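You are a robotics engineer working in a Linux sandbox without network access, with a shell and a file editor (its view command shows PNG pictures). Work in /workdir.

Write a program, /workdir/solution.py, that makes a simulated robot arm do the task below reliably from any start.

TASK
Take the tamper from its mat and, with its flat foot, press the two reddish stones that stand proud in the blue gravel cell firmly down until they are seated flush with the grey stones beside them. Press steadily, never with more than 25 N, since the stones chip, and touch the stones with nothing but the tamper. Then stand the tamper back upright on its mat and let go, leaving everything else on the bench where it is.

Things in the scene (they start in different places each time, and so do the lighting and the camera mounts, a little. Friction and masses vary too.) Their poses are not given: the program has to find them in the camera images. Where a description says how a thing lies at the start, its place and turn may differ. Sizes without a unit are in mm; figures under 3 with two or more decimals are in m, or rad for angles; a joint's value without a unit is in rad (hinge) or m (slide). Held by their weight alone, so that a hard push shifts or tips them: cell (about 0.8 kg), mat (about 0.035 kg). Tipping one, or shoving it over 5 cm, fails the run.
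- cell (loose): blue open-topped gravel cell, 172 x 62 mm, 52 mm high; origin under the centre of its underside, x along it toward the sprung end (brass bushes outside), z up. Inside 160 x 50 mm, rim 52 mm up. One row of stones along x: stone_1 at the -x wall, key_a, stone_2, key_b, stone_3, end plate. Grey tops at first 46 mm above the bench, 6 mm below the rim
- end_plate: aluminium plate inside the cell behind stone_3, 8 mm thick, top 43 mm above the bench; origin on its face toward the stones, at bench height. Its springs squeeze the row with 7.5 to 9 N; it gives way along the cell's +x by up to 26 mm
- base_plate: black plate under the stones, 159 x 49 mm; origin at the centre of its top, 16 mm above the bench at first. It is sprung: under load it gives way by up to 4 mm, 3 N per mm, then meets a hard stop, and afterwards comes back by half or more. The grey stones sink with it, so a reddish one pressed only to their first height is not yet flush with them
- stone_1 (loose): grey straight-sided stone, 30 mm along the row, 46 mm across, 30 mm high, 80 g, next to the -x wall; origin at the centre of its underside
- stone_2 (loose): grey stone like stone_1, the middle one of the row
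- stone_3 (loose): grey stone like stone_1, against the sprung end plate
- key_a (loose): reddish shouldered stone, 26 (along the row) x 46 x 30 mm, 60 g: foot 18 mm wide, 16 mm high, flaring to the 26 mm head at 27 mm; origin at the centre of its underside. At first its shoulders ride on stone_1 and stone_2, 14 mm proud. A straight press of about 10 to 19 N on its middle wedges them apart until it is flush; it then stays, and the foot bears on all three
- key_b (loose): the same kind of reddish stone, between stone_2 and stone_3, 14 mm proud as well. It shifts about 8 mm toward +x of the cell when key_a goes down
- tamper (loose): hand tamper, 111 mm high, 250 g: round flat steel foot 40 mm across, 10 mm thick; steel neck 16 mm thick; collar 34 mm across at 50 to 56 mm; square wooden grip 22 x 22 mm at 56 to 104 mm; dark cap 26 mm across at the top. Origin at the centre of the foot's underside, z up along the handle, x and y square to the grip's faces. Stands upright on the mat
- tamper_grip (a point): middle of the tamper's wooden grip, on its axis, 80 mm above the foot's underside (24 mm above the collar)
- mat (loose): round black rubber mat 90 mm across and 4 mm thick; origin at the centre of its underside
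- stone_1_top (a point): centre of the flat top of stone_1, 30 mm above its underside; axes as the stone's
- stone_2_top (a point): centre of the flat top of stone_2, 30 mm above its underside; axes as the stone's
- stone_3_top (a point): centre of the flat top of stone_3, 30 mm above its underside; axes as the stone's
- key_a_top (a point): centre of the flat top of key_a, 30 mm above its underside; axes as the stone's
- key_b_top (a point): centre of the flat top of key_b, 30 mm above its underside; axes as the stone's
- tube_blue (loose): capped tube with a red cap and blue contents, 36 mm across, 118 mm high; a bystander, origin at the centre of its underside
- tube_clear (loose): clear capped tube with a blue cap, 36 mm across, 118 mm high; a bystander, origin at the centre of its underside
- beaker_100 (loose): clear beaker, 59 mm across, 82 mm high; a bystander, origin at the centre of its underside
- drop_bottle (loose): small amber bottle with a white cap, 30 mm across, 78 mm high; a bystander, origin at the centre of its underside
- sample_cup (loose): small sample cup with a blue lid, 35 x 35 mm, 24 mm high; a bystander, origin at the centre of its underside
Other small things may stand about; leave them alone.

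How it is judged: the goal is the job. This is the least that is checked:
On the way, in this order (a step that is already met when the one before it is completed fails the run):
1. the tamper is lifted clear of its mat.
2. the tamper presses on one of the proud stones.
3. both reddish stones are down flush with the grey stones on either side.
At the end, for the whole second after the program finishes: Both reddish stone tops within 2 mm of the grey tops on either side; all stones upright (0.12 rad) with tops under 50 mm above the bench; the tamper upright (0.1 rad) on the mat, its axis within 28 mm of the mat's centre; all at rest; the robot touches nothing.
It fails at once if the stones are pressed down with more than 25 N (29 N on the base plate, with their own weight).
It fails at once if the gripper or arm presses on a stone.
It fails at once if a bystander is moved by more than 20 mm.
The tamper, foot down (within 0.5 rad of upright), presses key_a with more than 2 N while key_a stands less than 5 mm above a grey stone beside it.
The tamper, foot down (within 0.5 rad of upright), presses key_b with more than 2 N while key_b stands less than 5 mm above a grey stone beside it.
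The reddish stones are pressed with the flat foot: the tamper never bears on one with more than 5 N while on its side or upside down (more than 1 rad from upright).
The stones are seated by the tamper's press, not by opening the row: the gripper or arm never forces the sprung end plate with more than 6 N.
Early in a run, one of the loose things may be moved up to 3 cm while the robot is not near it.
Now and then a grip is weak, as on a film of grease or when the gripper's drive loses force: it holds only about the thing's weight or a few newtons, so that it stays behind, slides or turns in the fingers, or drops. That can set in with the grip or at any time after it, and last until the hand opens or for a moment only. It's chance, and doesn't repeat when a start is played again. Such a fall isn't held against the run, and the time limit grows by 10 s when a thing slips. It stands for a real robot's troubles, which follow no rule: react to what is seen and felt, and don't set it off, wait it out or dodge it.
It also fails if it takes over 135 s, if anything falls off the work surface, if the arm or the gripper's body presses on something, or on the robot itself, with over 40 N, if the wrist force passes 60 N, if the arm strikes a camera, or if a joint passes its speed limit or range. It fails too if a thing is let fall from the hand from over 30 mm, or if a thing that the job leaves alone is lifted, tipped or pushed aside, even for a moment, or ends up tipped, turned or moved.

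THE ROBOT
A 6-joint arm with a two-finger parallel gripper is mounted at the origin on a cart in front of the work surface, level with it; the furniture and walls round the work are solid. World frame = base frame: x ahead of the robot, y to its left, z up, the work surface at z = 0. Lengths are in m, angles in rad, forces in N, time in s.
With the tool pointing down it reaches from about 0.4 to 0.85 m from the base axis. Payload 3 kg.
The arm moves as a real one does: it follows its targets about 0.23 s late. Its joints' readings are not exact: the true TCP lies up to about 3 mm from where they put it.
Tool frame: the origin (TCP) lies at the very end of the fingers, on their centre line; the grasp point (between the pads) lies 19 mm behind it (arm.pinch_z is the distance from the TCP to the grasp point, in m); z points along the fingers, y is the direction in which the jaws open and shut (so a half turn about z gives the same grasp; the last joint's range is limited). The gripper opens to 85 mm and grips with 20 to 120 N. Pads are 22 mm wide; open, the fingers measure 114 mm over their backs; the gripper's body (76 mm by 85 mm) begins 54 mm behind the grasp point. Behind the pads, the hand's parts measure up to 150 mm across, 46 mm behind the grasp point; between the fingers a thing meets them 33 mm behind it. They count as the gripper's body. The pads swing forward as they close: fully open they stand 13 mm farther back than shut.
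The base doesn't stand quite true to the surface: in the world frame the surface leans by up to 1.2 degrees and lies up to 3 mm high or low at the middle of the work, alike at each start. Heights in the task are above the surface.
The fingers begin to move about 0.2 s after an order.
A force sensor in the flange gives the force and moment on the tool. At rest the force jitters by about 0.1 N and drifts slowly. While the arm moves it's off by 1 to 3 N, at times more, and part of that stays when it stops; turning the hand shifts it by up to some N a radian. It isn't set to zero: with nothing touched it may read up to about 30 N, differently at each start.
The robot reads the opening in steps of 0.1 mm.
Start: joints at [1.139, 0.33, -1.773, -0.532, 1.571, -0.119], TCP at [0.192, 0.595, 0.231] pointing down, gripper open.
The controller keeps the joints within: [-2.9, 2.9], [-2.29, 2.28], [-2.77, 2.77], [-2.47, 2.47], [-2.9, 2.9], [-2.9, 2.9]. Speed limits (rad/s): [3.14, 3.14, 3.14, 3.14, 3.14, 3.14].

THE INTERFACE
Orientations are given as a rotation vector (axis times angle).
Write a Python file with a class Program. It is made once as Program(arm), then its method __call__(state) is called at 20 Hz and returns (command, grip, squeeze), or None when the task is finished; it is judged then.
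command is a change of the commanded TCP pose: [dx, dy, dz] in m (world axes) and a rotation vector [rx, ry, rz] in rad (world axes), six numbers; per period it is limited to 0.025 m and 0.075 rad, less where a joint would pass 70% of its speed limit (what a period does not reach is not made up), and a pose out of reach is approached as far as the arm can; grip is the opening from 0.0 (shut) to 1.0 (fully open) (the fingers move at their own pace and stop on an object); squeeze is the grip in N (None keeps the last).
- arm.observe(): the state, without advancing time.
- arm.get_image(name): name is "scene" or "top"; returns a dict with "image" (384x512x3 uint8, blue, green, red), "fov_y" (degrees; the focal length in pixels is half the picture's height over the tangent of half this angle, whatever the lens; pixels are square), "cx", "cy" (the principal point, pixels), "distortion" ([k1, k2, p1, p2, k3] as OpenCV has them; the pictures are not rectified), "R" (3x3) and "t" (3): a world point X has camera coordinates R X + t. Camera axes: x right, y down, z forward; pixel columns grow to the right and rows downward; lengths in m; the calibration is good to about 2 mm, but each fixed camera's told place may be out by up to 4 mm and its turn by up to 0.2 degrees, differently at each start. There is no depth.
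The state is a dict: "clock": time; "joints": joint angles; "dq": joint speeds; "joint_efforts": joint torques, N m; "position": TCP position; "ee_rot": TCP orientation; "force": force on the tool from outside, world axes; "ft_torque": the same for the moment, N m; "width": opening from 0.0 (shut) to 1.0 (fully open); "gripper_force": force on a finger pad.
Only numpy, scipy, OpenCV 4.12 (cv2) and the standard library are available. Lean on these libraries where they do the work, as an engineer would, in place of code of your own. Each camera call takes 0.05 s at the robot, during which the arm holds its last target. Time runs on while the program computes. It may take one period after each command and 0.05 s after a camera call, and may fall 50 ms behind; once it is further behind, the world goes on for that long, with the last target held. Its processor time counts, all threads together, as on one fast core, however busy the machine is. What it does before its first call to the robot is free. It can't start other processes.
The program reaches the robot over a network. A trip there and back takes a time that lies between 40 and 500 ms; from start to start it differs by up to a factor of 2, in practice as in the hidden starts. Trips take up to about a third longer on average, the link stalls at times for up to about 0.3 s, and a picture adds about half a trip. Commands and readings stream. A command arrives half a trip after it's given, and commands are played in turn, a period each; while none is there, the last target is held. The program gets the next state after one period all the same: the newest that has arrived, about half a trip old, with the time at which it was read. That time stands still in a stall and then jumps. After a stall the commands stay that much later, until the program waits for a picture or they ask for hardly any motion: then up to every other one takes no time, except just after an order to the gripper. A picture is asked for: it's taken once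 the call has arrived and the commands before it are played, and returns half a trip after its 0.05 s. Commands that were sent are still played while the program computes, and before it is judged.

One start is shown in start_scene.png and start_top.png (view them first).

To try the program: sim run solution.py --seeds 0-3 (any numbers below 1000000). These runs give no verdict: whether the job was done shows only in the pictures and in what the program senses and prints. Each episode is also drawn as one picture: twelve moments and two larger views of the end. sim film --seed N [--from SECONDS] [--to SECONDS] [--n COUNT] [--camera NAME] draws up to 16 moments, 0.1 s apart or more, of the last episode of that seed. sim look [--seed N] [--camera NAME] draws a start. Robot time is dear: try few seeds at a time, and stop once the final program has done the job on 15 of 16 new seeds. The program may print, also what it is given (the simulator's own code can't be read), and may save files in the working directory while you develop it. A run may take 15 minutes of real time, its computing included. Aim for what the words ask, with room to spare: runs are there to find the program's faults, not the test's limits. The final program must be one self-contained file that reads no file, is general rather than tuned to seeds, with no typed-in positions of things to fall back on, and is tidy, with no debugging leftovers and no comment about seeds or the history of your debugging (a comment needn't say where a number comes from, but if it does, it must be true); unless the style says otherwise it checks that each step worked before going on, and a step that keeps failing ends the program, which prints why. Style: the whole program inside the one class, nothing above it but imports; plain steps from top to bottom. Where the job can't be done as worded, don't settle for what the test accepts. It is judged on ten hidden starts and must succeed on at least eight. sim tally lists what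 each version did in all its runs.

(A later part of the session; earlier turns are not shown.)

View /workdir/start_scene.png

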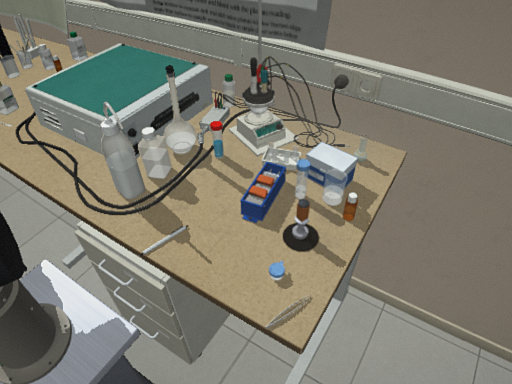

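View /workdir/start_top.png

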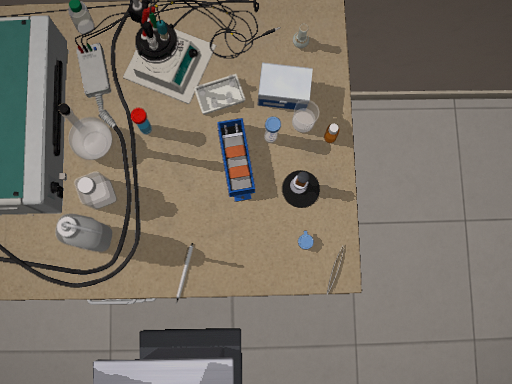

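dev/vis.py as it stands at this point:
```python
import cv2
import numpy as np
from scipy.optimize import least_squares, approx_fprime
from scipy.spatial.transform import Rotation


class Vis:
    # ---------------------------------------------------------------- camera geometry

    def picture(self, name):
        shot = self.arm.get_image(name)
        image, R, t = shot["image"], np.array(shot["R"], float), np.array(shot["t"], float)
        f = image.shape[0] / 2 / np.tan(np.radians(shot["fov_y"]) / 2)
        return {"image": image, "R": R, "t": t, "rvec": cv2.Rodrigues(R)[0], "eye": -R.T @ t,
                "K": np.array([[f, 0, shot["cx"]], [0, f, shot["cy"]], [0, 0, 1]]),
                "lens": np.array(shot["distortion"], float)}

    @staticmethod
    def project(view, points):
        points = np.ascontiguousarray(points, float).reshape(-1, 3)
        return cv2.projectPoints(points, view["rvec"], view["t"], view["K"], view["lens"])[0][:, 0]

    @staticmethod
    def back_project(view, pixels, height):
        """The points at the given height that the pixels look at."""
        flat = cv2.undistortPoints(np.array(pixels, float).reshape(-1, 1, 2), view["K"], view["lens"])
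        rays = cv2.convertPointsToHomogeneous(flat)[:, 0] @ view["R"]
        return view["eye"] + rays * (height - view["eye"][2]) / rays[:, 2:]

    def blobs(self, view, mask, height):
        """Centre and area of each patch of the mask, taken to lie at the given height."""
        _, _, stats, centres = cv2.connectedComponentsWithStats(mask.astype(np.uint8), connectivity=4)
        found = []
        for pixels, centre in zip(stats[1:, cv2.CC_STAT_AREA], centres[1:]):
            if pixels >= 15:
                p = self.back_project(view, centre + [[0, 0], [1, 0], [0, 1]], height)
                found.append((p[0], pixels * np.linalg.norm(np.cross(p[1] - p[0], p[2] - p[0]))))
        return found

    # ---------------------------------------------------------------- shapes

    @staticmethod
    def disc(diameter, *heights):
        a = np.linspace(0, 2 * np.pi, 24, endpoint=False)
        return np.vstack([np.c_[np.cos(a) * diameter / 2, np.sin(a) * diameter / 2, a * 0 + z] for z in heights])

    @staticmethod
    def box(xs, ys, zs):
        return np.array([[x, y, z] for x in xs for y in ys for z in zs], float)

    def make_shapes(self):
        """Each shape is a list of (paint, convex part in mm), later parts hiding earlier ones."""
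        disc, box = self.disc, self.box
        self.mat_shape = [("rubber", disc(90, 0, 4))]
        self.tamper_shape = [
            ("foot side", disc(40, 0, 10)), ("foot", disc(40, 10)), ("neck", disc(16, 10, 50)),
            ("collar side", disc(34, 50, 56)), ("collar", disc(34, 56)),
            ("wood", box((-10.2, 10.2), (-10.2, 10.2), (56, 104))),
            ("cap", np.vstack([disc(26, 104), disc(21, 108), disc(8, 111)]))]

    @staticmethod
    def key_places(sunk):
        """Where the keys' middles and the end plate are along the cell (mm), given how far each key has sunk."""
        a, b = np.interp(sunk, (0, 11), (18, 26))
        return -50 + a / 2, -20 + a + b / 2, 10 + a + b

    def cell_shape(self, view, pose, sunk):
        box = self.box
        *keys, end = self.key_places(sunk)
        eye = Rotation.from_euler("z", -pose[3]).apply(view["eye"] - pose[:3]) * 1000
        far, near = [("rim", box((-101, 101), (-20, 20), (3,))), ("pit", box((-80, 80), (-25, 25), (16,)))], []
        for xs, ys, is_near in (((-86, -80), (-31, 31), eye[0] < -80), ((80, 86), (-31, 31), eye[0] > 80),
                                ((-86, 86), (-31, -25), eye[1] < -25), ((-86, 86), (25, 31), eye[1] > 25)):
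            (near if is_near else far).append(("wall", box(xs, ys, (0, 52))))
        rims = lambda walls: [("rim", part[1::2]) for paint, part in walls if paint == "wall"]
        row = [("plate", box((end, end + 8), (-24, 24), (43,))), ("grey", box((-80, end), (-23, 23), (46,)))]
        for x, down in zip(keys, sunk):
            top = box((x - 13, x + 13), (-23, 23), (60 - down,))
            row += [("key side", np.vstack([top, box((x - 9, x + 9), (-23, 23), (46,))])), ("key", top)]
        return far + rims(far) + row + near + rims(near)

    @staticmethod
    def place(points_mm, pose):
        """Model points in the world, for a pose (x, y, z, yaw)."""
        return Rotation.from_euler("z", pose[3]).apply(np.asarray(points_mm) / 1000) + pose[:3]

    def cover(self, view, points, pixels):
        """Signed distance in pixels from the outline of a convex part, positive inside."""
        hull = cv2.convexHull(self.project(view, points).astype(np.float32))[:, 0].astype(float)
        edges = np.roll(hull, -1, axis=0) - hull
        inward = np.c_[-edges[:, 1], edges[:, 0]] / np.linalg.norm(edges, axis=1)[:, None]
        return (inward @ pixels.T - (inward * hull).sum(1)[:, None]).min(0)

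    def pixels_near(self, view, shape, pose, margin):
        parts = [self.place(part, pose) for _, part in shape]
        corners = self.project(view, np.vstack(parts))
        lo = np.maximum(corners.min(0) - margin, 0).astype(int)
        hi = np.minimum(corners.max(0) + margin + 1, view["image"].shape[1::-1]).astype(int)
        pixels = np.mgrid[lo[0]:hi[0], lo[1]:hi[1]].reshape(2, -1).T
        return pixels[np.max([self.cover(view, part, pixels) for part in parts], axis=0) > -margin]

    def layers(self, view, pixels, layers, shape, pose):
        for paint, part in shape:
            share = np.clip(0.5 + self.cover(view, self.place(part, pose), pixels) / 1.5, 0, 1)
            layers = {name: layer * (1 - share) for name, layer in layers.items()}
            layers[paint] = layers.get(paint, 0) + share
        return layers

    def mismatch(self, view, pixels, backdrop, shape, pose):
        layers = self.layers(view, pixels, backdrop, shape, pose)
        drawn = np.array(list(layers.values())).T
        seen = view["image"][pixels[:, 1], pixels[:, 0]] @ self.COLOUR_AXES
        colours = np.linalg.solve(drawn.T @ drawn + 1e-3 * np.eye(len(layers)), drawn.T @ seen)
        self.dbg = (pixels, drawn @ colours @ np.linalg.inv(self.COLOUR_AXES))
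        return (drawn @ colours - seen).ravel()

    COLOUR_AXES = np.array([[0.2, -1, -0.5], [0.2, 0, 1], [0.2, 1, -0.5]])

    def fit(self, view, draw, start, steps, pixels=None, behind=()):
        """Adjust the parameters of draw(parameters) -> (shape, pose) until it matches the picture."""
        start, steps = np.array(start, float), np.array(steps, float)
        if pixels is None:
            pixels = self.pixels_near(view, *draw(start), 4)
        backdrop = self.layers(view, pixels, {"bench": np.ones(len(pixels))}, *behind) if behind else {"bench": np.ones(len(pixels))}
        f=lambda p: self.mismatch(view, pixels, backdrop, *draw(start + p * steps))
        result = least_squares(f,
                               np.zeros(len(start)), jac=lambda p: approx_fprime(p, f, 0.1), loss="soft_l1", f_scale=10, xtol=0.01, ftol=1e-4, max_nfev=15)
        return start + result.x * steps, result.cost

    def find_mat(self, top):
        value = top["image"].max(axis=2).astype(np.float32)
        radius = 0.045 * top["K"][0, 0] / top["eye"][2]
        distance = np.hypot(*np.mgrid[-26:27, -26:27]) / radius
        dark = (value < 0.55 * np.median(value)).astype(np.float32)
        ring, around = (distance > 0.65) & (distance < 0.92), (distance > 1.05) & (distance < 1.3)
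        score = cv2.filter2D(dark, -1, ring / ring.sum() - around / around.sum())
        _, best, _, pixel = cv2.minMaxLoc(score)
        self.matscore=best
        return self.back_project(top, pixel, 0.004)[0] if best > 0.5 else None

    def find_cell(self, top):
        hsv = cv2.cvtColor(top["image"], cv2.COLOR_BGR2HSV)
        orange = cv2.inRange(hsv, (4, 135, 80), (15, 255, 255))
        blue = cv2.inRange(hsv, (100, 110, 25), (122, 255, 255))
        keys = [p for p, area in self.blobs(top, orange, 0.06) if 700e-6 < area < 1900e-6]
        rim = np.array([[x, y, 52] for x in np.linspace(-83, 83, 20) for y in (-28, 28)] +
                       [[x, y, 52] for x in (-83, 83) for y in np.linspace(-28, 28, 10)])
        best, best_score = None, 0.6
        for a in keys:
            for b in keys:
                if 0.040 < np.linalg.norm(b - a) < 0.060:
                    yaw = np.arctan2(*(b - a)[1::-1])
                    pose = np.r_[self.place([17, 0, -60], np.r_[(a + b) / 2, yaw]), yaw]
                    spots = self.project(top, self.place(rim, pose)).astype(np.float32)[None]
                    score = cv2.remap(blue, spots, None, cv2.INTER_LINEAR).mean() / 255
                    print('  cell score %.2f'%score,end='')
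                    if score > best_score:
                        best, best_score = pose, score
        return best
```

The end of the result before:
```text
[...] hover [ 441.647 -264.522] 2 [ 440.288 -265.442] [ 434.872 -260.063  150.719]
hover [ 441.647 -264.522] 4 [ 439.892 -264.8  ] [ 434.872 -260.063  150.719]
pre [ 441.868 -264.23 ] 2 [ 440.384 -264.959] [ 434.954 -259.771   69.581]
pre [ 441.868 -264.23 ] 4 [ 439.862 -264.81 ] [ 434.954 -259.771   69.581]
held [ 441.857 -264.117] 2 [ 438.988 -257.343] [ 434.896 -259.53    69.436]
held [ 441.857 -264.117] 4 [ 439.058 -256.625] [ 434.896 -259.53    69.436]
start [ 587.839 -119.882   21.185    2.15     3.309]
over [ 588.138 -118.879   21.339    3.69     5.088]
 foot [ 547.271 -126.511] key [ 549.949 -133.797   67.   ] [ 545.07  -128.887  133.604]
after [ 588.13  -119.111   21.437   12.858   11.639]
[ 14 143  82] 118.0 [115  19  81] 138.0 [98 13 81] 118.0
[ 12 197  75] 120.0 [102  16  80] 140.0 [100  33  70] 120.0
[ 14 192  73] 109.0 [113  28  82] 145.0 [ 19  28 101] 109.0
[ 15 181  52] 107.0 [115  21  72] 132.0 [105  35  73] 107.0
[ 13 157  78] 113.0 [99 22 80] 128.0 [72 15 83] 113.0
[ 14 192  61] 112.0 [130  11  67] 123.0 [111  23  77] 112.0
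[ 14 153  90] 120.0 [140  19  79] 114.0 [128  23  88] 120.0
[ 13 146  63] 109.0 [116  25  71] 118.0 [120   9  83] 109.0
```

```bash
cd /workdir; cat > solution.py <<'E'
from collections import deque
from itertools import product

import cv2
import numpy as np
from scipy.optimize import approx_fprime, least_squares
from scipy.spatial.transform import Rotation


class Program:
    """Seats the two reddish stones (the keys) with the tamper, then stands it back on its mat.

    The steps are generators that yield one command per period. A pose is (x, y, z, yaw).
    Lengths are in m, except for shapes and for how far a key has sunk, which are in mm.
    """

    PERIOD = 0.05
    LAST_PRESS_TIME = 122.0          # leaves time to put the tamper back

    # Heights above the bench
    MAT_TOP = 0.004
    KEY_TOP = 0.060
    BELOW_RIM = 0.0455               # the rim stops the foot at 52 mm, a seated row at 42 mm
    CARRY = 0.135                    # the foot clears the tallest bystander

    # Hand
    LOOKOUT = (0.45, 0.12, 0.40)     # above the equipment, and out of both cameras' way
    SHOULDER = np.array([0.0, 0.0, 0.276])
    GRASP_HEIGHT = 0.082             # grasp point above the foot's underside
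    FULL_OPENING = 0.085
    OPENING = 0.055
    SOFT_GRIP, FIRM_GRIP = 20.0, 80.0

    # Pressing
    STIFFNESS = 12000.0              # N/m of the arm against something rigid
    UNFELT_PERIODS = 15              # a command shows in the force this much later at most
    SEATING_FORCE = 19.5
    GIVE_UP_FORCE = 21.5

    # Pictures are compared in brightness and, with more weight, two colour differences
    COLOUR_AXES = np.array([[0.2, -1, -0.5], [0.2, 0, 1], [0.2, 1, -0.5]])

    class StepFailed(Exception):
        """A step did not work; the message says why."""

    def __init__(self, arm):
        self.arm = arm
        self.state = arm.observe()
        self.target = np.array(self.state["position"], float)
        self.target_turn = Rotation.from_rotvec(self.state["ee_rot"])
        self.opening, self.squeeze = self.OPENING, self.SOFT_GRIP
        self.fresh = True
        self.seated = [False, False]
        self.mat_shape = [("rubber", self.disc(90, 0, 4))]
        # Blur makes the dark grip look a little slimmer than its 22 mm.
        self.tamper_shape = [
            ("foot side", self.disc(40, 0, 10)), ("foot", self.disc(40, 10)),
            ("neck", self.disc(16, 10, 50)),
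            ("collar side", self.disc(34, 50, 56)), ("collar", self.disc(34, 56)),
            ("wood", self.box((-10.2, 10.2), (-10.2, 10.2), (56, 104))),
            ("cap", np.vstack([self.disc(26, 104), self.disc(21, 108), self.disc(8, 111)]))]
        self.commands = self.job()

    def __call__(self, state):
        self.fresh = state["clock"] > self.state["clock"]
        self.state = state
        command = next(self.commands, None)
        if command is None:
            return None
        return command, self.opening / self.FULL_OPENING, self.squeeze

    # ------------------------------------------------------------------ the job

    def job(self):
        try:
            yield from self.survey()
            for _ in range(4):
                try:
                    yield from self.pick_up_tamper()
                    for key in (0, 1):
                        if not self.seated[key]:
                            yield from self.seat_key(key)
                except self.StepFailed as reason:
                    print(f"Step failed: {reason}.")
                yield from self.put_tamper_back()
                if self.state["clock"] > self.LAST_PRESS_TIME + 4:
                    raise self.StepFailed(f"no time for another look, {sum(self.seated)} of 2 keys felt seated")
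                yield from self.survey()
                if all(self.seated) and self.distance(self.tamper["top"], self.mat["top"]) < 0.02:
                    print("Both keys are seated and the tamper stands on its mat.")
                    return
            raise self.StepFailed("four rounds did not get the job done")
        except self.StepFailed as reason:
            print(f"Stopped: {reason}.")

    def survey(self):
        """With the arm out of the way, locate the mat, the tamper and the cell. Poses are kept
        per camera, since each camera's error cancels between things that it sees itself."""
        yield from self.move([*self.target[:2], 0.34], settle=False)
        yield from self.move(self.LOOKOUT, yaw=0.3)
        views = {name: self.picture(name) for name in ("top", "scene")}
        top = views["top"]

        mat = self.find_mat(top)
        self.mat = {name: self.fit_mat(view, mat) for name, view in views.items()}

        cell, self.sunk = self.fit_row(top, self.find_cell(top))
        self.seated = [felt and sunk > 8 for felt, sunk in zip(self.seated, self.sunk)]
        self.sunk[self.seated] = 14
        self.cell = {name: self.fit_cell(view, cell) for name, view in views.items()}

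        tamper = self.find_tamper(views)
        self.tamper = {name: self.fit_tamper(view, tamper[name]) for name, view in views.items()}
        yaw = self.grip_yaw(views)
        self.tamper = {name: self.fit_tamper(view, np.r_[self.tamper[name][:3], yaw])
                       for name, view in views.items()}

    def pick_up_tamper(self):
        x, y, base, yaw = (self.tamper["top"] + self.tamper["scene"]) / 2
        height = base + self.GRASP_HEIGHT - self.arm.pinch_z

        # Hover, and make sure that it still stands there.
        yield from self.move([x, y, 0.30], yaw=yaw, settle=False)
        yield from self.move([x, y, base + 0.135], speed=0.2)
        view = self.picture("scene")
        before = self.fit_tamper(view, self.tamper["scene"], parts=4)
        in_sight = self.sample(view, self.wood_mask(view), self.place([0, 0, 80], before))[0] > 0.5
        if not in_sight or self.distance(before, self.tamper["scene"]) > 0.005:
            raise self.StepFailed("the tamper is no longer where it was seen")

        # Close softly, so that it can settle between the pads, then firmly.
        yield from self.move([x, y, height], speed=0.06)
        self.opening = 0.0
        yield from self.wait(1.0)
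        self.squeeze = self.FIRM_GRIP
        yield from self.wait(1.2)
        self.hand_from_foot = np.array([0, 0, self.state["position"][2] - base])
        self.check_grip()

        # The jaws shift the tamper; measure where its foot now is.
        after = self.fit_tamper(self.picture("scene"), before, parts=4)
        self.hand_from_foot = self.state["position"] - after[:3]

        yield from self.move([x, y, self.CARRY + self.hand_from_foot[2]], speed=0.1, settle=False)

    def check_grip(self):
        width = self.state["width"] * self.FULL_OPENING
        if not 0.019 < width < 0.023:
            raise self.StepFailed(f"the jaws are {width * 1000:.1f} mm apart, so not flat on the tamper's grip")

    def seat_key(self, key):
        yield from self.carry_over_key(key)
        aside = 0.0
        for _ in range(3):
            yield from self.line_up_with_key(key, aside)
            foot_height, side = yield from self.press(key)
            if foot_height < self.BELOW_RIM:
                self.seated[key], self.sunk[key] = True, 14
                return
            print(f"The foot stopped {foot_height * 1000:.1f} mm above the bench; moving it away from the rim.")
            self.sunk[key] = np.clip((self.KEY_TOP - foot_height) * 1000 - 4, self.sunk[key], 14)
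            aside -= 3.5 * side
        raise self.StepFailed("a key does not go down")

    def over_key(self, key, foot_height, aside=0.0):
        """The foot's position above a key, as the scene camera sees it."""
        along = self.row_places(self.sunk)[key]
        return self.place([along, aside, foot_height * 1000], self.cell["scene"])

    def carry_over_key(self, key):
        """Bring the tamper over the cell, unless it is at work there, and see that the cell has stayed put."""
        if self.foot_height() < self.CARRY - 0.02 and self.target[2] - self.hand_from_foot[2] < self.CARRY - 0.02:
            return
        yield from self.move(self.over_key(key, self.CARRY) + self.hand_from_foot, speed=0.15)
        self.check_grip()
        cell = self.fit_cell(self.picture("scene"), self.cell["scene"])
        if self.distance(cell, self.cell["scene"]) > 0.003 or abs(cell[3] - self.cell["scene"][3]) > 0.04:
            print("The cell has moved; locating it again.")
            yield from self.move([*self.target[:2], 0.42], settle=False)
            yield from self.move([*self.LOOKOUT[:2], 0.45], speed=0.15)
            cell = self.fit_cell(self.picture("scene"), self.find_cell(self.picture("top")))
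            self.cell["scene"] = cell
            yield from self.move(self.over_key(key, 0.35) + self.hand_from_foot, speed=0.15, settle=False)

    def line_up_with_key(self, key, aside):
        """Hold the foot just above the key, and correct its place from the picture."""
        hover = self.KEY_TOP + 0.005
        for _ in range(3):
            goal = self.over_key(key, hover, aside)
            self.check_grip()
            yield from self.move(goal + self.hand_from_foot + [0, 0, 0.012], speed=0.1, settle=False)
            yield from self.move(goal + self.hand_from_foot, speed=0.02)
            expected = np.r_[self.state["position"] - self.hand_from_foot, self.tamper["scene"][3]]
            error = (self.fit_tamper(self.picture("scene"), expected, parts=2) - expected)[:3]
            if np.linalg.norm(error) < 0.004:
                self.hand_from_foot -= error / 2
                yield from self.move(goal + self.hand_from_foot, settle=False)
                return
            self.hand_from_foot -= error
        raise self.StepFailed("the foot does not line up with the key")

    def press(self, key):
        """Push down until the foot meets a firm stop, then lift off. Returns the foot's height at
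        the stop, and the side of the cell (+1 or -1 along its y) on which the last of the load came."""
        along, across = Rotation.from_euler("z", self.cell["scene"][3]).apply(np.eye(3)[:2])
        rest_force, rest_moment = yield from self.tare()
        unfelt = deque(maxlen=self.UNFELT_PERIODS)
        loads, rolls = deque([0.0], maxlen=4), deque(maxlen=100)
        touched, stop_force = False, self.GIVE_UP_FORCE
        try:
            while np.mean(loads) < stop_force:
                self.check_grip()
                if self.state["clock"] > self.LAST_PRESS_TIME:
                    raise self.StepFailed("time ran out while pressing")
                if self.foot_height() < 0.030:
                    raise self.StepFailed("the foot meets no firm stop")
                force = self.state["force"] - rest_force
                loads.append(force[2])
                rolls.append((self.state["ft_torque"] - rest_moment) @ along - 0.225 * force @ across)

                # First touch on a key that is still proud gives the foot's true height.
                if not touched and force[2] > 1.5 and self.sunk[key] < 2:
                    self.hand_from_foot[2] = self.state["position"][2] - self.KEY_TOP
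                touched = touched or force[2] > 1.5
                if self.foot_height() < 0.0425:
                    stop_force = self.SEATING_FORCE

                # Readings come late: advance only so far that the force stays in bounds even if
                # all the travel that has not been felt yet ends against something rigid.
                room = (stop_force + 1.5 - force[2]) / self.STIFFNESS - sum(unfelt)
                down = np.clip(0.25 * room, 0, 0.002 * self.PERIOD) if self.fresh else 0.0
                if self.fresh:
                    unfelt.append(down)

                # Go along with the key as it wedges the row open, and give way to side forces.
                shift = np.array([0, 0, -down])
                if 0.045 < self.foot_height() < 0.056:
                    shift += along * down * 4 / 11
                if force[2] > 3 and self.fresh:
                    shift[:2] += np.clip(force[:2], -5, 5) * 0.00006 * self.PERIOD
                yield self.step(self.target + shift)
            result = self.foot_height(), np.sign(rolls[-1] - np.median(rolls))
        except self.StepFailed:
            yield from self.lift_off()
            raise
        yield from self.lift_off()
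        return result

    def lift_off(self):
        """Unload by swinging the shoulder alone. In a straight lift the wrist breaks free of its
        friction before the shoulder does, which for a moment presses the foot down harder."""
        position, turn = self.target, self.target_turn
        axis = Rotation.from_euler("z", self.state["joints"][0]).apply([0, -1, 0])
        for angle in np.linspace(0, 0.025, 9)[1:]:
            swing = Rotation.from_rotvec(axis * angle)
            yield self.step(self.SHOULDER + swing.apply(position - self.SHOULDER), swing * turn)
        clear = [*position[:2], self.KEY_TOP + 0.02 + self.hand_from_foot[2]]
        yield from self.move(clear, yaw=self.tamper["scene"][3], speed=0.05, settle=False)

    def put_tamper_back(self):
        """Set the tamper down on the middle of the mat if it is being carried, and let go."""
        width = self.state["width"] * self.FULL_OPENING
        if self.opening == 0 and width > 0.012 and self.foot_height() > self.tamper["scene"][2] + 0.005:
            # Jaws that are wider than the grip mean that the tamper hangs lower, by its cap.
            sag = 0.03 if width > 0.023 else 0.0
            carry = self.CARRY + sag
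            yield from self.move([*self.target[:2], carry + self.hand_from_foot[2]], speed=0.1, settle=False)
            yield from self.move([*self.mat["scene"][:2], carry] + self.hand_from_foot, speed=0.15, settle=False)
            mat = self.fit_mat(self.picture("scene"), self.mat["scene"])
            yield from self.move([*mat[:2], self.MAT_TOP + sag + 0.005] + self.hand_from_foot, speed=0.08)
            rest_force, _ = yield from self.tare()
            while self.state["force"][2] - rest_force[2] < 3.5 and self.foot_height() > self.MAT_TOP - 0.007:
                yield self.step(self.target - [0, 0, 0.0025 * self.PERIOD * self.fresh])
        if self.opening == 0:
            self.opening, self.squeeze = self.OPENING, self.SOFT_GRIP
            yield from self.wait(3.0, until=lambda: self.state["width"] * self.FULL_OPENING > self.OPENING - 0.003)
            yield from self.move(self.target + [0, 0, 0.06], speed=0.1, settle=False)

    # ------------------------------------------------------------------ motion

    def step(self, position, turn=None):
        """The command that shifts the target to the given pose."""
        turn = self.target_turn if turn is None else turn
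        command = np.r_[position - self.target, (turn * self.target_turn.inv()).as_rotvec()]
        self.target, self.target_turn = position, turn
        return command

    def move(self, goal, yaw=None, speed=0.25, settle=True):
        """Move smoothly along a line; with a yaw, also turn the hand to point down at that yaw."""
        start, start_turn, goal = self.target, self.target_turn, np.array(goal, float)
        goal_turn = start_turn if yaw is None else Rotation.from_euler("xz", [np.pi, yaw])
        turn = (goal_turn * start_turn.inv()).as_rotvec()
        duration = max(np.linalg.norm(goal - start) / speed, np.linalg.norm(turn) / 0.7, 0.3)
        for share in (1 - np.cos(np.linspace(0, np.pi, int(duration / self.PERIOD) + 2)[1:])) / 2:
            yield self.step(start + share * (goal - start), Rotation.from_rotvec(share * turn) * start_turn)
        if settle:
            yield from self.wait(2.5, until=lambda: np.linalg.norm(self.state["position"] - goal) < 0.002
                                 and np.abs(self.state["dq"]).max() < 0.01)
            if np.linalg.norm(self.state["position"] - goal) > 0.006:
                raise self.StepFailed("the arm does not reach its target")

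    def wait(self, seconds, until=lambda: False):
        for _ in range(round(seconds / self.PERIOD)):
            if until():
                return
            yield np.zeros(6)

    def tare(self):
        """The wrist force and moment at rest."""
        readings = []
        for _ in range(6):
            yield np.zeros(6)
            readings.append((self.state["force"], self.state["ft_torque"]))
        return np.mean(readings, axis=0)

    def foot_height(self):
        return self.state["position"][2] - self.hand_from_foot[2]

    # ------------------------------------------------------------------ finding things roughly

    def find_mat(self, top):
        """The mat is a dark ring of the right size with a brighter surround."""
        value = top["image"].max(axis=2)
        dark = (value < 0.55 * np.median(value)).astype(np.float32)
        radii = np.hypot(*np.mgrid[-26:27, -26:27]) / (0.045 * top["K"][0, 0] / top["eye"][2])
        ring, surround = (radii > 0.65) & (radii < 0.92), (radii > 1.05) & (radii < 1.3)
        _, score, _, pixel = cv2.minMaxLoc(cv2.filter2D(dark, -1, ring / ring.sum() - surround / surround.sum()))
        if score < 0.5:
            raise self.StepFailed("the mat is not in sight")
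        return np.r_[self.back_project(top, pixel, self.MAT_TOP)[0, :2], 0, 0]

    def find_cell(self, top):
        """The cell is a blue outline of the right size, with the keys toward its -x end."""
        hsv = cv2.cvtColor(top["image"], cv2.COLOR_BGR2HSV)
        orange = cv2.inRange(hsv, (3, 130, 50), (15, 255, 255))
        blue = cv2.inRange(hsv, (100, 140, 25), (122, 255, 255))
        outlines, _ = cv2.findContours(cv2.morphologyEx(blue, cv2.MORPH_CLOSE, np.ones((3, 3))),
                                       cv2.RETR_EXTERNAL, cv2.CHAIN_APPROX_SIMPLE)
        rim = np.vstack([self.box(np.linspace(-83, 83, 15), (-28, 28), (52,)),
                         self.box((-83, 83), np.linspace(-28, 28, 10), (52,))])
        keys = self.box((-46, -40, -33, 7, 11, 16), (-15, 0, 15), (55,))
        best, best_score = None, 1.0
        for outline in outlines:
            if cv2.contourArea(cv2.convexHull(outline)) < 1000:
                continue
            points = self.back_project(top, outline, 0.04)[:, :2].astype(np.float32)
            centre, size, angle = cv2.minAreaRect(points)
            yaw = np.radians(angle) + (np.pi / 2 if size[0] < size[1] else 0)
            for flip, turn in product((0, np.pi), (-0.1, 0, 0.1)):
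                pose = np.r_[centre, 0, yaw + flip + turn]
                shifts = self.box(range(-24, 25, 4), range(-12, 13, 4), (0,))
                score = sum(self.sample(top, mask, self.place((shifts[:, None] + spots).reshape(-1, 3), pose))
                            .reshape(len(shifts), -1).mean(axis=1) for mask, spots in ((blue, rim), (orange, keys)))
                if score.max() > best_score:
                    best, best_score = np.r_[self.place(shifts[score.argmax()], pose), pose[3]], score.max()
        if best is None:
            raise self.StepFailed("the cell is not in sight")
        return best

    def find_tamper(self, views):
        """The tamper stands where the scene camera sees an upright wooden grip and the top camera a
        dark grey cap: on the mat, or, after a drop, on the bench or the stones. Returns a pose per camera."""
        top, scene = views["top"], views["scene"]
        ends = np.array([self.mat["top"][:2], self.cell["top"][:2]])
        low, high = ends.min(axis=0) - 0.09, ends.max(axis=0) + 0.09
        feet = np.mgrid[low[0]:high[0]:0.003, low[1]:high[1]:0.003, 0:1].reshape(3, -1).T
        in_cell = Rotation.from_euler("z", -self.cell["top"][3]).apply(feet - self.cell["top"][:3])
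        feet[np.linalg.norm(feet[:, :2] - ends[0], axis=1) < 0.045, 2] = self.MAT_TOP
        feet[(np.abs(in_cell[:, :2]) < (0.086, 0.031)).all(axis=1), 2] = self.KEY_TOP - self.sunk.mean() / 1000

        hsv = cv2.cvtColor(top["image"], cv2.COLOR_BGR2HSV)
        level = np.median(hsv[..., 2])
        cap = cv2.blur(cv2.inRange(hsv, (0, 0, int(0.42 * level)), (180, 60, int(0.8 * level))), (9, 9))
        wood = cv2.blur(self.wood_mask(scene), (7, 7))
        between_cameras = (self.mat["scene"] - self.mat["top"])[:3]
        score = self.sample(top, cap, feet + [0, 0, 0.106])
        for height in (0.060, 0.080):
            score *= self.sample(scene, wood, feet + between_cameras + [0, 0, height])
        if score.max() < 0.25:
            raise self.StepFailed("no upright tamper is in sight")
        foot = feet[score.argmax()]
        return {"top": np.r_[foot, 0], "scene": np.r_[foot + between_cameras, 0]}

    @staticmethod
    def wood_mask(view):
        hsv = cv2.cvtColor(view["image"], cv2.COLOR_BGR2HSV)
        return cv2.inRange(hsv, (5, 110, 20), (19, 255, int(np.median(hsv[..., 2]))))

    # ------------------------------------------------------------------ fitting shapes to pictures

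    def fit_mat(self, view, pose):
        xy = self.fit(view, lambda p: (self.mat_shape, np.r_[p, 0, 0]), pose[:2], [0.002, 0.002])
        return np.r_[xy, 0, 0]

    def fit_cell(self, view, pose):
        shape = self.cell_shape(view, pose, self.sunk)
        x, y, yaw = self.fit(view, lambda p: (shape, np.r_[p[:2], 0, p[2]]), pose[[0, 1, 3]], [0.002, 0.002, 0.03])
        return np.array([x, y, 0, yaw])

    def fit_row(self, top, pose):
        """The cell's pose, and how far each key has sunk, which shows in how far the row has spread."""
        def draw(p):
            return self.cell_shape(top, pose, p[3:]), np.r_[p[:2], 0, p[2]]

        starts = [np.r_[pose[[0, 1, 3]], sunk] for sunk in product((1, 10), repeat=2)]
        pixels = self.pixels_near(top, *draw(starts[0]))
        start = min(starts, key=lambda p: np.abs(self.mismatch(top, pixels, self.paint(top, pixels, *draw(p)))).sum())
        p = self.fit(top, draw, start, [0.002, 0.002, 0.03, 2, 2])
        return draw(p)[1], np.clip(p[3:], 0, 14)

    def fit_tamper(self, view, pose, parts=None):
        """The upright tamper's place at a known height, judged by its lowest parts if a number is given."""
        for _ in range(2):
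            pixels = self.pixels_near(view, self.tamper_shape[:parts], pose)
            xy = self.fit(view, lambda p: (self.tamper_shape, np.r_[p, pose[2:]]), pose[:2], [0.002, 0.002],
                          pixels, self.behind_tamper(view, pixels))
            pose = np.r_[xy, pose[2:]]
        return pose

    def grip_yaw(self, views):
        """The turn of the square grip; of the four alike, the one that the scene camera looks along,
        so that it sees the tamper between the jaws."""
        sight = self.tamper["scene"][:3] - views["scene"]["eye"]
        yaws = np.arctan2(sight[1], sight[0]) + np.radians(np.arange(-45, 45, 3))
        cost = np.zeros(len(yaws))
        for name, view in views.items():
            pixels = self.pixels_near(view, self.tamper_shape[4:6], self.tamper[name], margin=1)
            behind = self.behind_tamper(view, pixels)
            for i, yaw in enumerate(yaws):
                layers = self.paint(view, pixels, self.tamper_shape, np.r_[self.tamper[name][:3], yaw], behind)
                cost[i] += np.log(np.abs(self.mismatch(view, pixels, layers)).sum())
        return yaws[cost.argmin()]

    def behind_tamper(self, view, pixels):
        cell, mat = self.cell[view["name"]], self.mat[view["name"]]
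        return self.paint(view, pixels, self.cell_shape(view, cell, self.sunk), cell,
                          self.paint(view, pixels, self.mat_shape, mat))

    def fit(self, view, draw, start, scale, pixels=None, behind=None):
        """Adjust the parameters of draw(parameters) -> (shape, pose) until it matches the picture."""
        if pixels is None:
            pixels = self.pixels_near(view, *draw(start))

        def residual(change):
            return self.mismatch(view, pixels, self.paint(view, pixels, *draw(start + change * scale), behind))

        best = least_squares(residual, np.zeros(len(start)), lambda change: approx_fprime(change, residual, 0.1),
                             loss="soft_l1", f_scale=10, xtol=0.01, ftol=1e-4, max_nfev=15)
        return start + best.x * scale

    def paint(self, view, pixels, shape, pose, behind=None):
        """The share of each pixel that each paint covers, with the shape drawn over what is behind it."""
        layers = behind or {"bench": np.ones(len(pixels))}
        for paint, part in shape:
            share = np.clip(0.5 + self.depth_inside(view, self.place(part, pose), pixels) / 1.5, 0, 1)
            layers = {name: layer * (1 - share) for name, layer in layers.items()}
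            layers[paint] = layers.get(paint, 0) + share
        return layers

    def mismatch(self, view, pixels, layers):
        """What is left of the picture once each paint has the colour that suits it best."""
        drawn = np.array(list(layers.values())).T
        seen = view["image"][pixels[:, 1], pixels[:, 0]] @ self.COLOUR_AXES
        colours = np.linalg.solve(drawn.T @ drawn + 1e-3 * np.eye(len(layers)), drawn.T @ seen)
        return (drawn @ colours - seen).ravel()

    def pixels_near(self, view, shape, pose, margin=4):
        parts = [self.place(part, pose) for _, part in shape]
        corners = self.project(view, np.vstack(parts))
        low = np.maximum(corners.min(axis=0) - margin, 0).astype(int)
        high = np.minimum(corners.max(axis=0) + margin + 1, view["image"].shape[1::-1]).astype(int)
        pixels = np.mgrid[low[0]:high[0], low[1]:high[1]].reshape(2, -1).T
        return pixels[np.max([self.depth_inside(view, part, pixels) for part in parts], axis=0) > -margin]

    def depth_inside(self, view, points, pixels):
        """How far each pixel lies inside the outline of a convex part; negative outside."""
        hull = cv2.convexHull(self.project(view, points).astype(np.float32))[:, 0].astype(float)
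        edges = np.roll(hull, -1, axis=0) - hull
        inward = edges[:, ::-1] * (-1, 1) / np.linalg.norm(edges, axis=1, keepdims=True)
        return (inward @ pixels.T - (inward * hull).sum(axis=1, keepdims=True)).min(axis=0)

    # ------------------------------------------------------------------ shapes
    # A shape is a list of (paint, corners of a convex part); later parts hide earlier ones.

    def cell_shape(self, view, pose, sunk):
        eye = Rotation.from_euler("z", -pose[3]).apply(view["eye"] - pose[:3]) * 1000
        walls = [((-86, -80), (-31, 31), eye[0] < -80), ((80, 86), (-31, 31), eye[0] > 80),
                 ((-86, 86), (-31, -25), eye[1] < -25), ((-86, 86), (25, 31), eye[1] > 25)]
        far, near = ([(paint, self.box(xs, ys, zs)) for paint, zs in (("wall", (0, 52)), ("rim", (52,)))
                      for xs, ys, hides_row in walls if hides_row == wanted] for wanted in (False, True))
        floor = [("rim", self.box((-101, 101), (-20, 20), (3,))), ("pit", self.box((-80, 80), (-25, 25), (16,)))]
        *keys, end = self.row_places(sunk)
        row = [("plate", self.box((end, end + 8), (-24, 24), (43,))), ("grey", self.box((-80, end), (-23, 23), (46,)))]
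        for x, down in zip(keys, sunk):
            head = self.box((x - 13, x + 13), (-23, 23), (60 - down,))
            row += [("key side", np.vstack([head, self.box((x - 9, x + 9), (-23, 23), (46,))])), ("key", head)]
        return floor + far + row + near

    @staticmethod
    def row_places(sunk):
        """Where the two keys' middles and the end plate's face lie along the cell."""
        gap_a, gap_b = np.interp(sunk, (0, 11), (18, 26))
        return -50 + gap_a / 2, -20 + gap_a + gap_b / 2, 10 + gap_a + gap_b

    @staticmethod
    def disc(diameter, *heights):
        angles = np.linspace(0, 2 * np.pi, 24, endpoint=False)
        return np.array([(np.cos(a) * diameter / 2, np.sin(a) * diameter / 2, z) for a in angles for z in heights])

    @staticmethod
    def box(xs, ys, zs):
        return np.array(list(product(xs, ys, zs)), float)

    @staticmethod
    def place(points, pose):
        """A shape's points in the world."""
        return np.divide(points, 1000) @ cv2.Rodrigues(np.array([0, 0, pose[3]]))[0].T + pose[:3]

    @staticmethod
    def distance(pose, other):
        return np.linalg.norm(pose[:2] - other[:2])

    # ------------------------------------------------------------------ cameras

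    def picture(self, name):
        shot = self.arm.get_image(name)
        image, R, t = shot["image"], np.array(shot["R"], float), np.array(shot["t"], float)
        focal = image.shape[0] / 2 / np.tan(np.radians(shot["fov_y"]) / 2)
        return {"name": name, "image": image, "R": R, "t": t, "rvec": cv2.Rodrigues(R)[0], "eye": -R.T @ t,
                "K": np.array([[focal, 0, shot["cx"]], [0, focal, shot["cy"]], [0, 0, 1]]),
                "lens": np.array(shot["distortion"], float)}

    @staticmethod
    def project(view, points):
        points = np.ascontiguousarray(points, float).reshape(-1, 3)
        return cv2.projectPoints(points, view["rvec"], view["t"], view["K"], view["lens"])[0][:, 0]

    @staticmethod
    def back_project(view, pixels, height):
        """The points at the given height that the pixels look at."""
        flat = cv2.undistortPoints(np.array(pixels, float).reshape(-1, 1, 2), view["K"], view["lens"])
        rays = cv2.convertPointsToHomogeneous(flat)[:, 0] @ view["R"]
        return view["eye"] + rays * (height - view["eye"][2]) / rays[:, 2:]

    def sample(self, view, mask, points):
        """The mask's value, from 0 to 1, where the world points appear."""
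        return map_coordinates(mask, self.project(view, points).T[::-1], output=float, order=1) / 255
E
sed -i 's/^from scipy.optimize/from scipy.ndimage import map_coordinates\nfrom scipy.optimize/' solution.py
cat > dev/t4.py <<'E'
import sys,pickle,time,numpy as np
sys.path.insert(0,'/workdir'); sys.dont_write_bytecode=True
from solution import Program
np.set_printoptions(precision=1,suppress=True,linewidth=200)
U=[1e3,1e3,1e3,57.3]
for s in range(8):
    d=pickle.load(open(f'/workdir/dev/data/s{s}.pkl','rb'))
    p=Program(type('A',(),{'get_image':lambda s,n:d[n+'1'],'observe':lambda s:d['state']})())
    p.move=lambda *a,**k:iter(())
    t=time.process_time(); list(p.survey())
    print(s,p.sunk,p.cell['top']*U,(p.cell['scene']-p.cell['top'])*U,*[(p.tamper[n]-p.mat[n])*U for n in p.mat],'%.1fs'%(time.process_time()-t))
E
OMP_NUM_THREADS=1 python3 dev/t4.py
```

```text
0 [0.  9.9] [ 598.1 -185.3    0.   337.8] [-1.8  0.3  0.   0.6] [-1.7  4.2  4.  80. ] [-0.7  4.3  4.  80. ] 3.2s
1 [0.  0.7] [ 583.4 -114.6    0.    20.6] [ 4.3 -5.2  0.   0.7] [-3.   0.3  4.  15.6] [-2.9  0.1  4.  15.6] 1.9s
2 [0.  0.4] [ 506.8 -116.5    0.   341.4] [-6.7  1.9  0.   0.6] [-7.4 -3.9  4.  16.2] [-7.2 -3.9  4.  16.2] 1.6s
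3 [ 0.1 14. ] [ 583.1 -181.     0.     4. ] [0.8 3.9 0.  0.9] [ 2.4 -1.5  4.   8.3] [ 4.  -1.6  4.   8.3] 1.6s
4 [0.  0.5] [605.7 -64.8   0.  340.7] [2.6 2.4 0.  0.9] [-5.3  0.6  4.  31.8] [-4.   0.9  4.  31.8] 1.4s
5 [0. 0.] [576.8 -70.5   0.  350.3] [2.4 2.  0.  1. ] [-8.7  3.5  4.   1.6] [-8.4  3.5  4.   1.6] 1.5s
6 [0.  1.5] [565.7 -41.6   0.  354.6] [2.5 4.5 0.  0.8] [-1.8  1.9  4.  -5.5] [-0.4  1.9  4.  -5.5] 1.6s
7 [0.  0.6] [ 548.7 -156.7    0.   347.6] [-4.3 -0.8  0.   0.5] [-6.8  1.6  4.  39.9] [-6.3  1.7  4.  39.9] 1.6s
```

```bash
cd /workdir; python3 - <<'E'
s=open('solution.py').read()
def rep(a,b):
    global s
    assert s.count(a)==1,a
    s=s.replace(a,b)
rep("self.fit_row(top, self.find_cell(top))","self.fit_row(top, self.fit_cell(top, self.find_cell(top)))")
rep("        yield from self.carry_over_key(key)\n","")
rep("                    yield from self.pick_up_tamper()\n","                    yield from self.pick_up_tamper()\n                    yield from self.carry_to_cell()\n")
a=s.index("    def carry_over_key"); b=s.index("    def line_up_with_key")
s=s[:a]+s[b:]
rep("    def seat_key(",'''    def carry_to_cell(self):
        """Bring the tamper over the cell, and see that the cell has stayed put."""
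        yield from self.move(self.over_key(0, self.CARRY) + self.hand_from_foot, speed=0.15)
        self.check_grip()
        cell = self.fit_cell(self.picture("scene"), self.cell["scene"])
        if self.distance(cell, self.cell["scene"]) > 0.003 or abs(cell[3] - self.cell["scene"][3]) > 0.04:
            print("The cell has moved; locating it again.")
            yield from self.move([*self.target[:2], 0.45], settle=False)
            yield from self.move([*self.LOOKOUT[:2], 0.45], speed=0.15)
            cell = self.fit_cell(self.picture("scene"), self.find_cell(self.picture("top")))
            yield from self.move([*cell[:2], 0.45], speed=0.15, settle=False)
        self.cell["scene"] = cell

    def seat_key(''')
open('solution.py','w').write(s)
E
OMP_NUM_THREADS=1 python3 dev/t4.py
cat > dev/wrap.txt <<'E'

import pickle
np.set_printoptions(precision=1,suppress=True,linewidth=200)
Base=Program
class Program(Base):
    def __init__(self,arm):
        self.log=[]; self.pics=[]; self.tag=''
        super().__init__(arm)
    def __call__(self,s):
        r=super().__call__(s)
        self.log.append((self.tag,self.target.copy(),s,self.foot_height() if hasattr(self,'hand_from_foot') else 0))
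        if self.pics and (r is None or len(self.log)%100==0): self.dump()
        if r is None:
            H=[l[2] for l in self.log if l[0] in('carry_to_cell','line_up_with_key','press','lift_off')]
            if H: print('held width %.1f..%.1f force %.0f..%.0f'%(*[f(h['width']*85 for h in H) for f in (min,max)],*[f(h['gripper_force'] for h in H) for f in (min,max)]))
        return r
    n1=n2=0
    def dump(self):
        with open('/workdir/dev/data/r%s.pkl'%self.id,'ab' if self.n1 else 'wb') as f: pickle.dump((self.log[self.n1:],self.pics[self.n2:]),f)
        self.n1,self.n2=len(self.log),len(self.pics)
    def picture(self,n):
        v=super().picture(n)
        if not self.pics: self.id='%06.0f'%(abs(v['t'][0])*1e6); print('id',self.id)
        self.pics.append((self.tag,self.state['clock'],v)); return v
def traced(name):
    def g(self,*a):
        old,self.tag=self.tag,name; n=len(self.log)
        try: r=yield from getattr(Base,name)(self,*a)
        finally: self.tag=old
        o='%5.1f %s'%(self.state['clock'],name); U=[1e3,1e3,1e3,57.3]
        if name=='survey': print(o,'sunk',self.sunk,'cell',self.cell['top']*U,'mat',self.mat['top'][:2]*1e3,'tamper',(self.tamper['top']-self.mat['top'])*U)
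        elif name in('press','put_tamper_back'):
            F=np.array([l[2]['force'] for l in self.log[n:]])
            if len(F)>9: F-=F[3:9].mean(0); print(o,'peak',np.abs(F).max(0),r and 'h %.1f side %d'%(r[0]*1e3,r[1]),self.hand_from_foot*1e3)
        elif name!='lift_off': print(o,self.hand_from_foot*1e3,'w %.1f'%(self.state['width']*85))
        return r
    setattr(Program,name,g)
for n in 'survey pick_up_tamper carry_to_cell line_up_with_key press put_tamper_back lift_off'.split(): traced(n)
E
cat > dev/go.sh <<'E'
cd /workdir; cat solution.py dev/wrap.txt > dev/traced.py; sim run dev/traced.py --seeds $1
E
cat > dev/rd.py <<'E'
import pickle,sys,numpy as np
np.set_printoptions(precision=2,suppress=True,linewidth=200)
def load(i):
    log,pics=[],[]
    with open(f'/workdir/dev/data/r{i}.pkl','rb') as f:
        while True:
            try: a,b=pickle.load(f)
            except EOFError: return log,pics
            log+=a;pics+=b
if __name__=='__main__':
    log,pics=load(sys.argv[1]); t0,t1,k=map(float,sys.argv[2:5])
    L=[l for l in log if t0<=l[2]['clock']<=t1]; f0=L[0][2]['force']; m0=L[0][2]['ft_torque']
    for tag,p,s,h in L[::int(k)]: print(tag[:6],'%.2f h %.2f'%(s['clock'],h*1e3),(s['position']-p)*1e3,s['force']-f0,s['ft_torque']-m0,'%.1f %.0f'%(s['width']*85,s['gripper_force']))
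E
time bash dev/go.sh 1-2
```

```text
seed 1: stopped at 4.53 s: the program stopped with an error, or used up its computing time (4.53 s)
  peaks (forces smoothed over 0.04 s; joint_speed as a share of its limit): {'wrist_N': 1.42, 'joint_speed': 0.28}
  printed:
    Traceback (most recent call last):
      File "/workdir/dev/traced.py", line 556, in __call__
        r=super().__call__(s)
      File "/workdir/dev/traced.py", line 68, in __call__
        command = next(self.commands, None)
      File "/workdir/dev/traced.py", line 77, in job
        yield from self.survey()
      File "/workdir/dev/traced.py", line 574, in g
        try: r=yield from getattr(Base,name)(self,*a)
               ^^^^^^^^^^^^^^^^^^^^^^^^^^^^^^^^^^^^^^
      File "/workdir/dev/traced.py", line 109, in survey
        cell, self.sunk = self.fit_row(top, self.fit_cell(top, self.find_cell(top)))
                                            ~~~~~~~~~~~~~^^^^^^^^^^^^^^^^^^^^^^^^^^
      File "/workdir/dev/traced.py", line 395, in fit_cell
        shape = self.cell_shape(view, pose, self.sunk)
                                            ^^^^^^^^^
    AttributeError: 'Program' object has no attribute 'sunk'
    id 190767
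seed 2: stopped at 4.73 s: the program stopped with an error, or used up its computing time (4.73 s)
  peaks (forces smoothed over 0.04 s; joint_speed as a share of its limit): {'wrist_N': 1.41, 'joint_speed': 0.28}
  printed:
    Traceback (most recent call last):
      File "/workdir/dev/traced.py", line 556, in __call__
        r=super().__call__(s)
      File "/workdir/dev/traced.py", line 68, in __call__
        command = next(self.commands, None)
      File "/workdir/dev/traced.py", line 77, in job
        yield from self.survey()
      File "/workdir/dev/traced.py", line 574, in g
        try: r=yield from getattr(Base,name)(self,*a)
               ^^^^^^^^^^^^^^^^^^^^^^^^^^^^^^^^^^^^^^
      File "/workdir/dev/traced.py", line 109, in survey
        cell, self.sunk = self.fit_row(top, self.fit_cell(top, self.find_cell(top)))
                                            ~~~~~~~~~~~~~^^^^^^^^^^^^^^^^^^^^^^^^^^
      File "/workdir/dev/traced.py", line 395, in fit_cell
        shape = self.cell_shape(view, pose, self.sunk)
                                            ^^^^^^^^^
    AttributeError: 'Program' object has no attribute 'sunk'
    id 177732
seed 1 drawn, picture: /workdir/pics/film_11_1.png
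seed 2 drawn, picture: /workdir/pics/film_11_2.png
2 run
Traceback (most recent call last):
  File "/workdir/dev/t4.py", line 10, in <module>
    t=time.process_time(); list(p.survey())
                           ~~~~^^^^^^^^^^^^
  File "/workdir/solution.py", line 109, in survey
    cell, self.sunk = self.fit_row(top, self.fit_cell(top, self.find_cell(top)))
                                        ~~~~~~~~~~~~~^^^^^^^^^^^^^^^^^^^^^^^^^^
  File "/workdir/solution.py", line 395, in fit_cell
    shape = self.cell_shape(view, pose, self.sunk)
                                        ^^^^^^^^^
AttributeError: 'Program' object has no attribute 'sunk'

real	0m50.383s
user	0m0.034s
sys	0m0.029s
```

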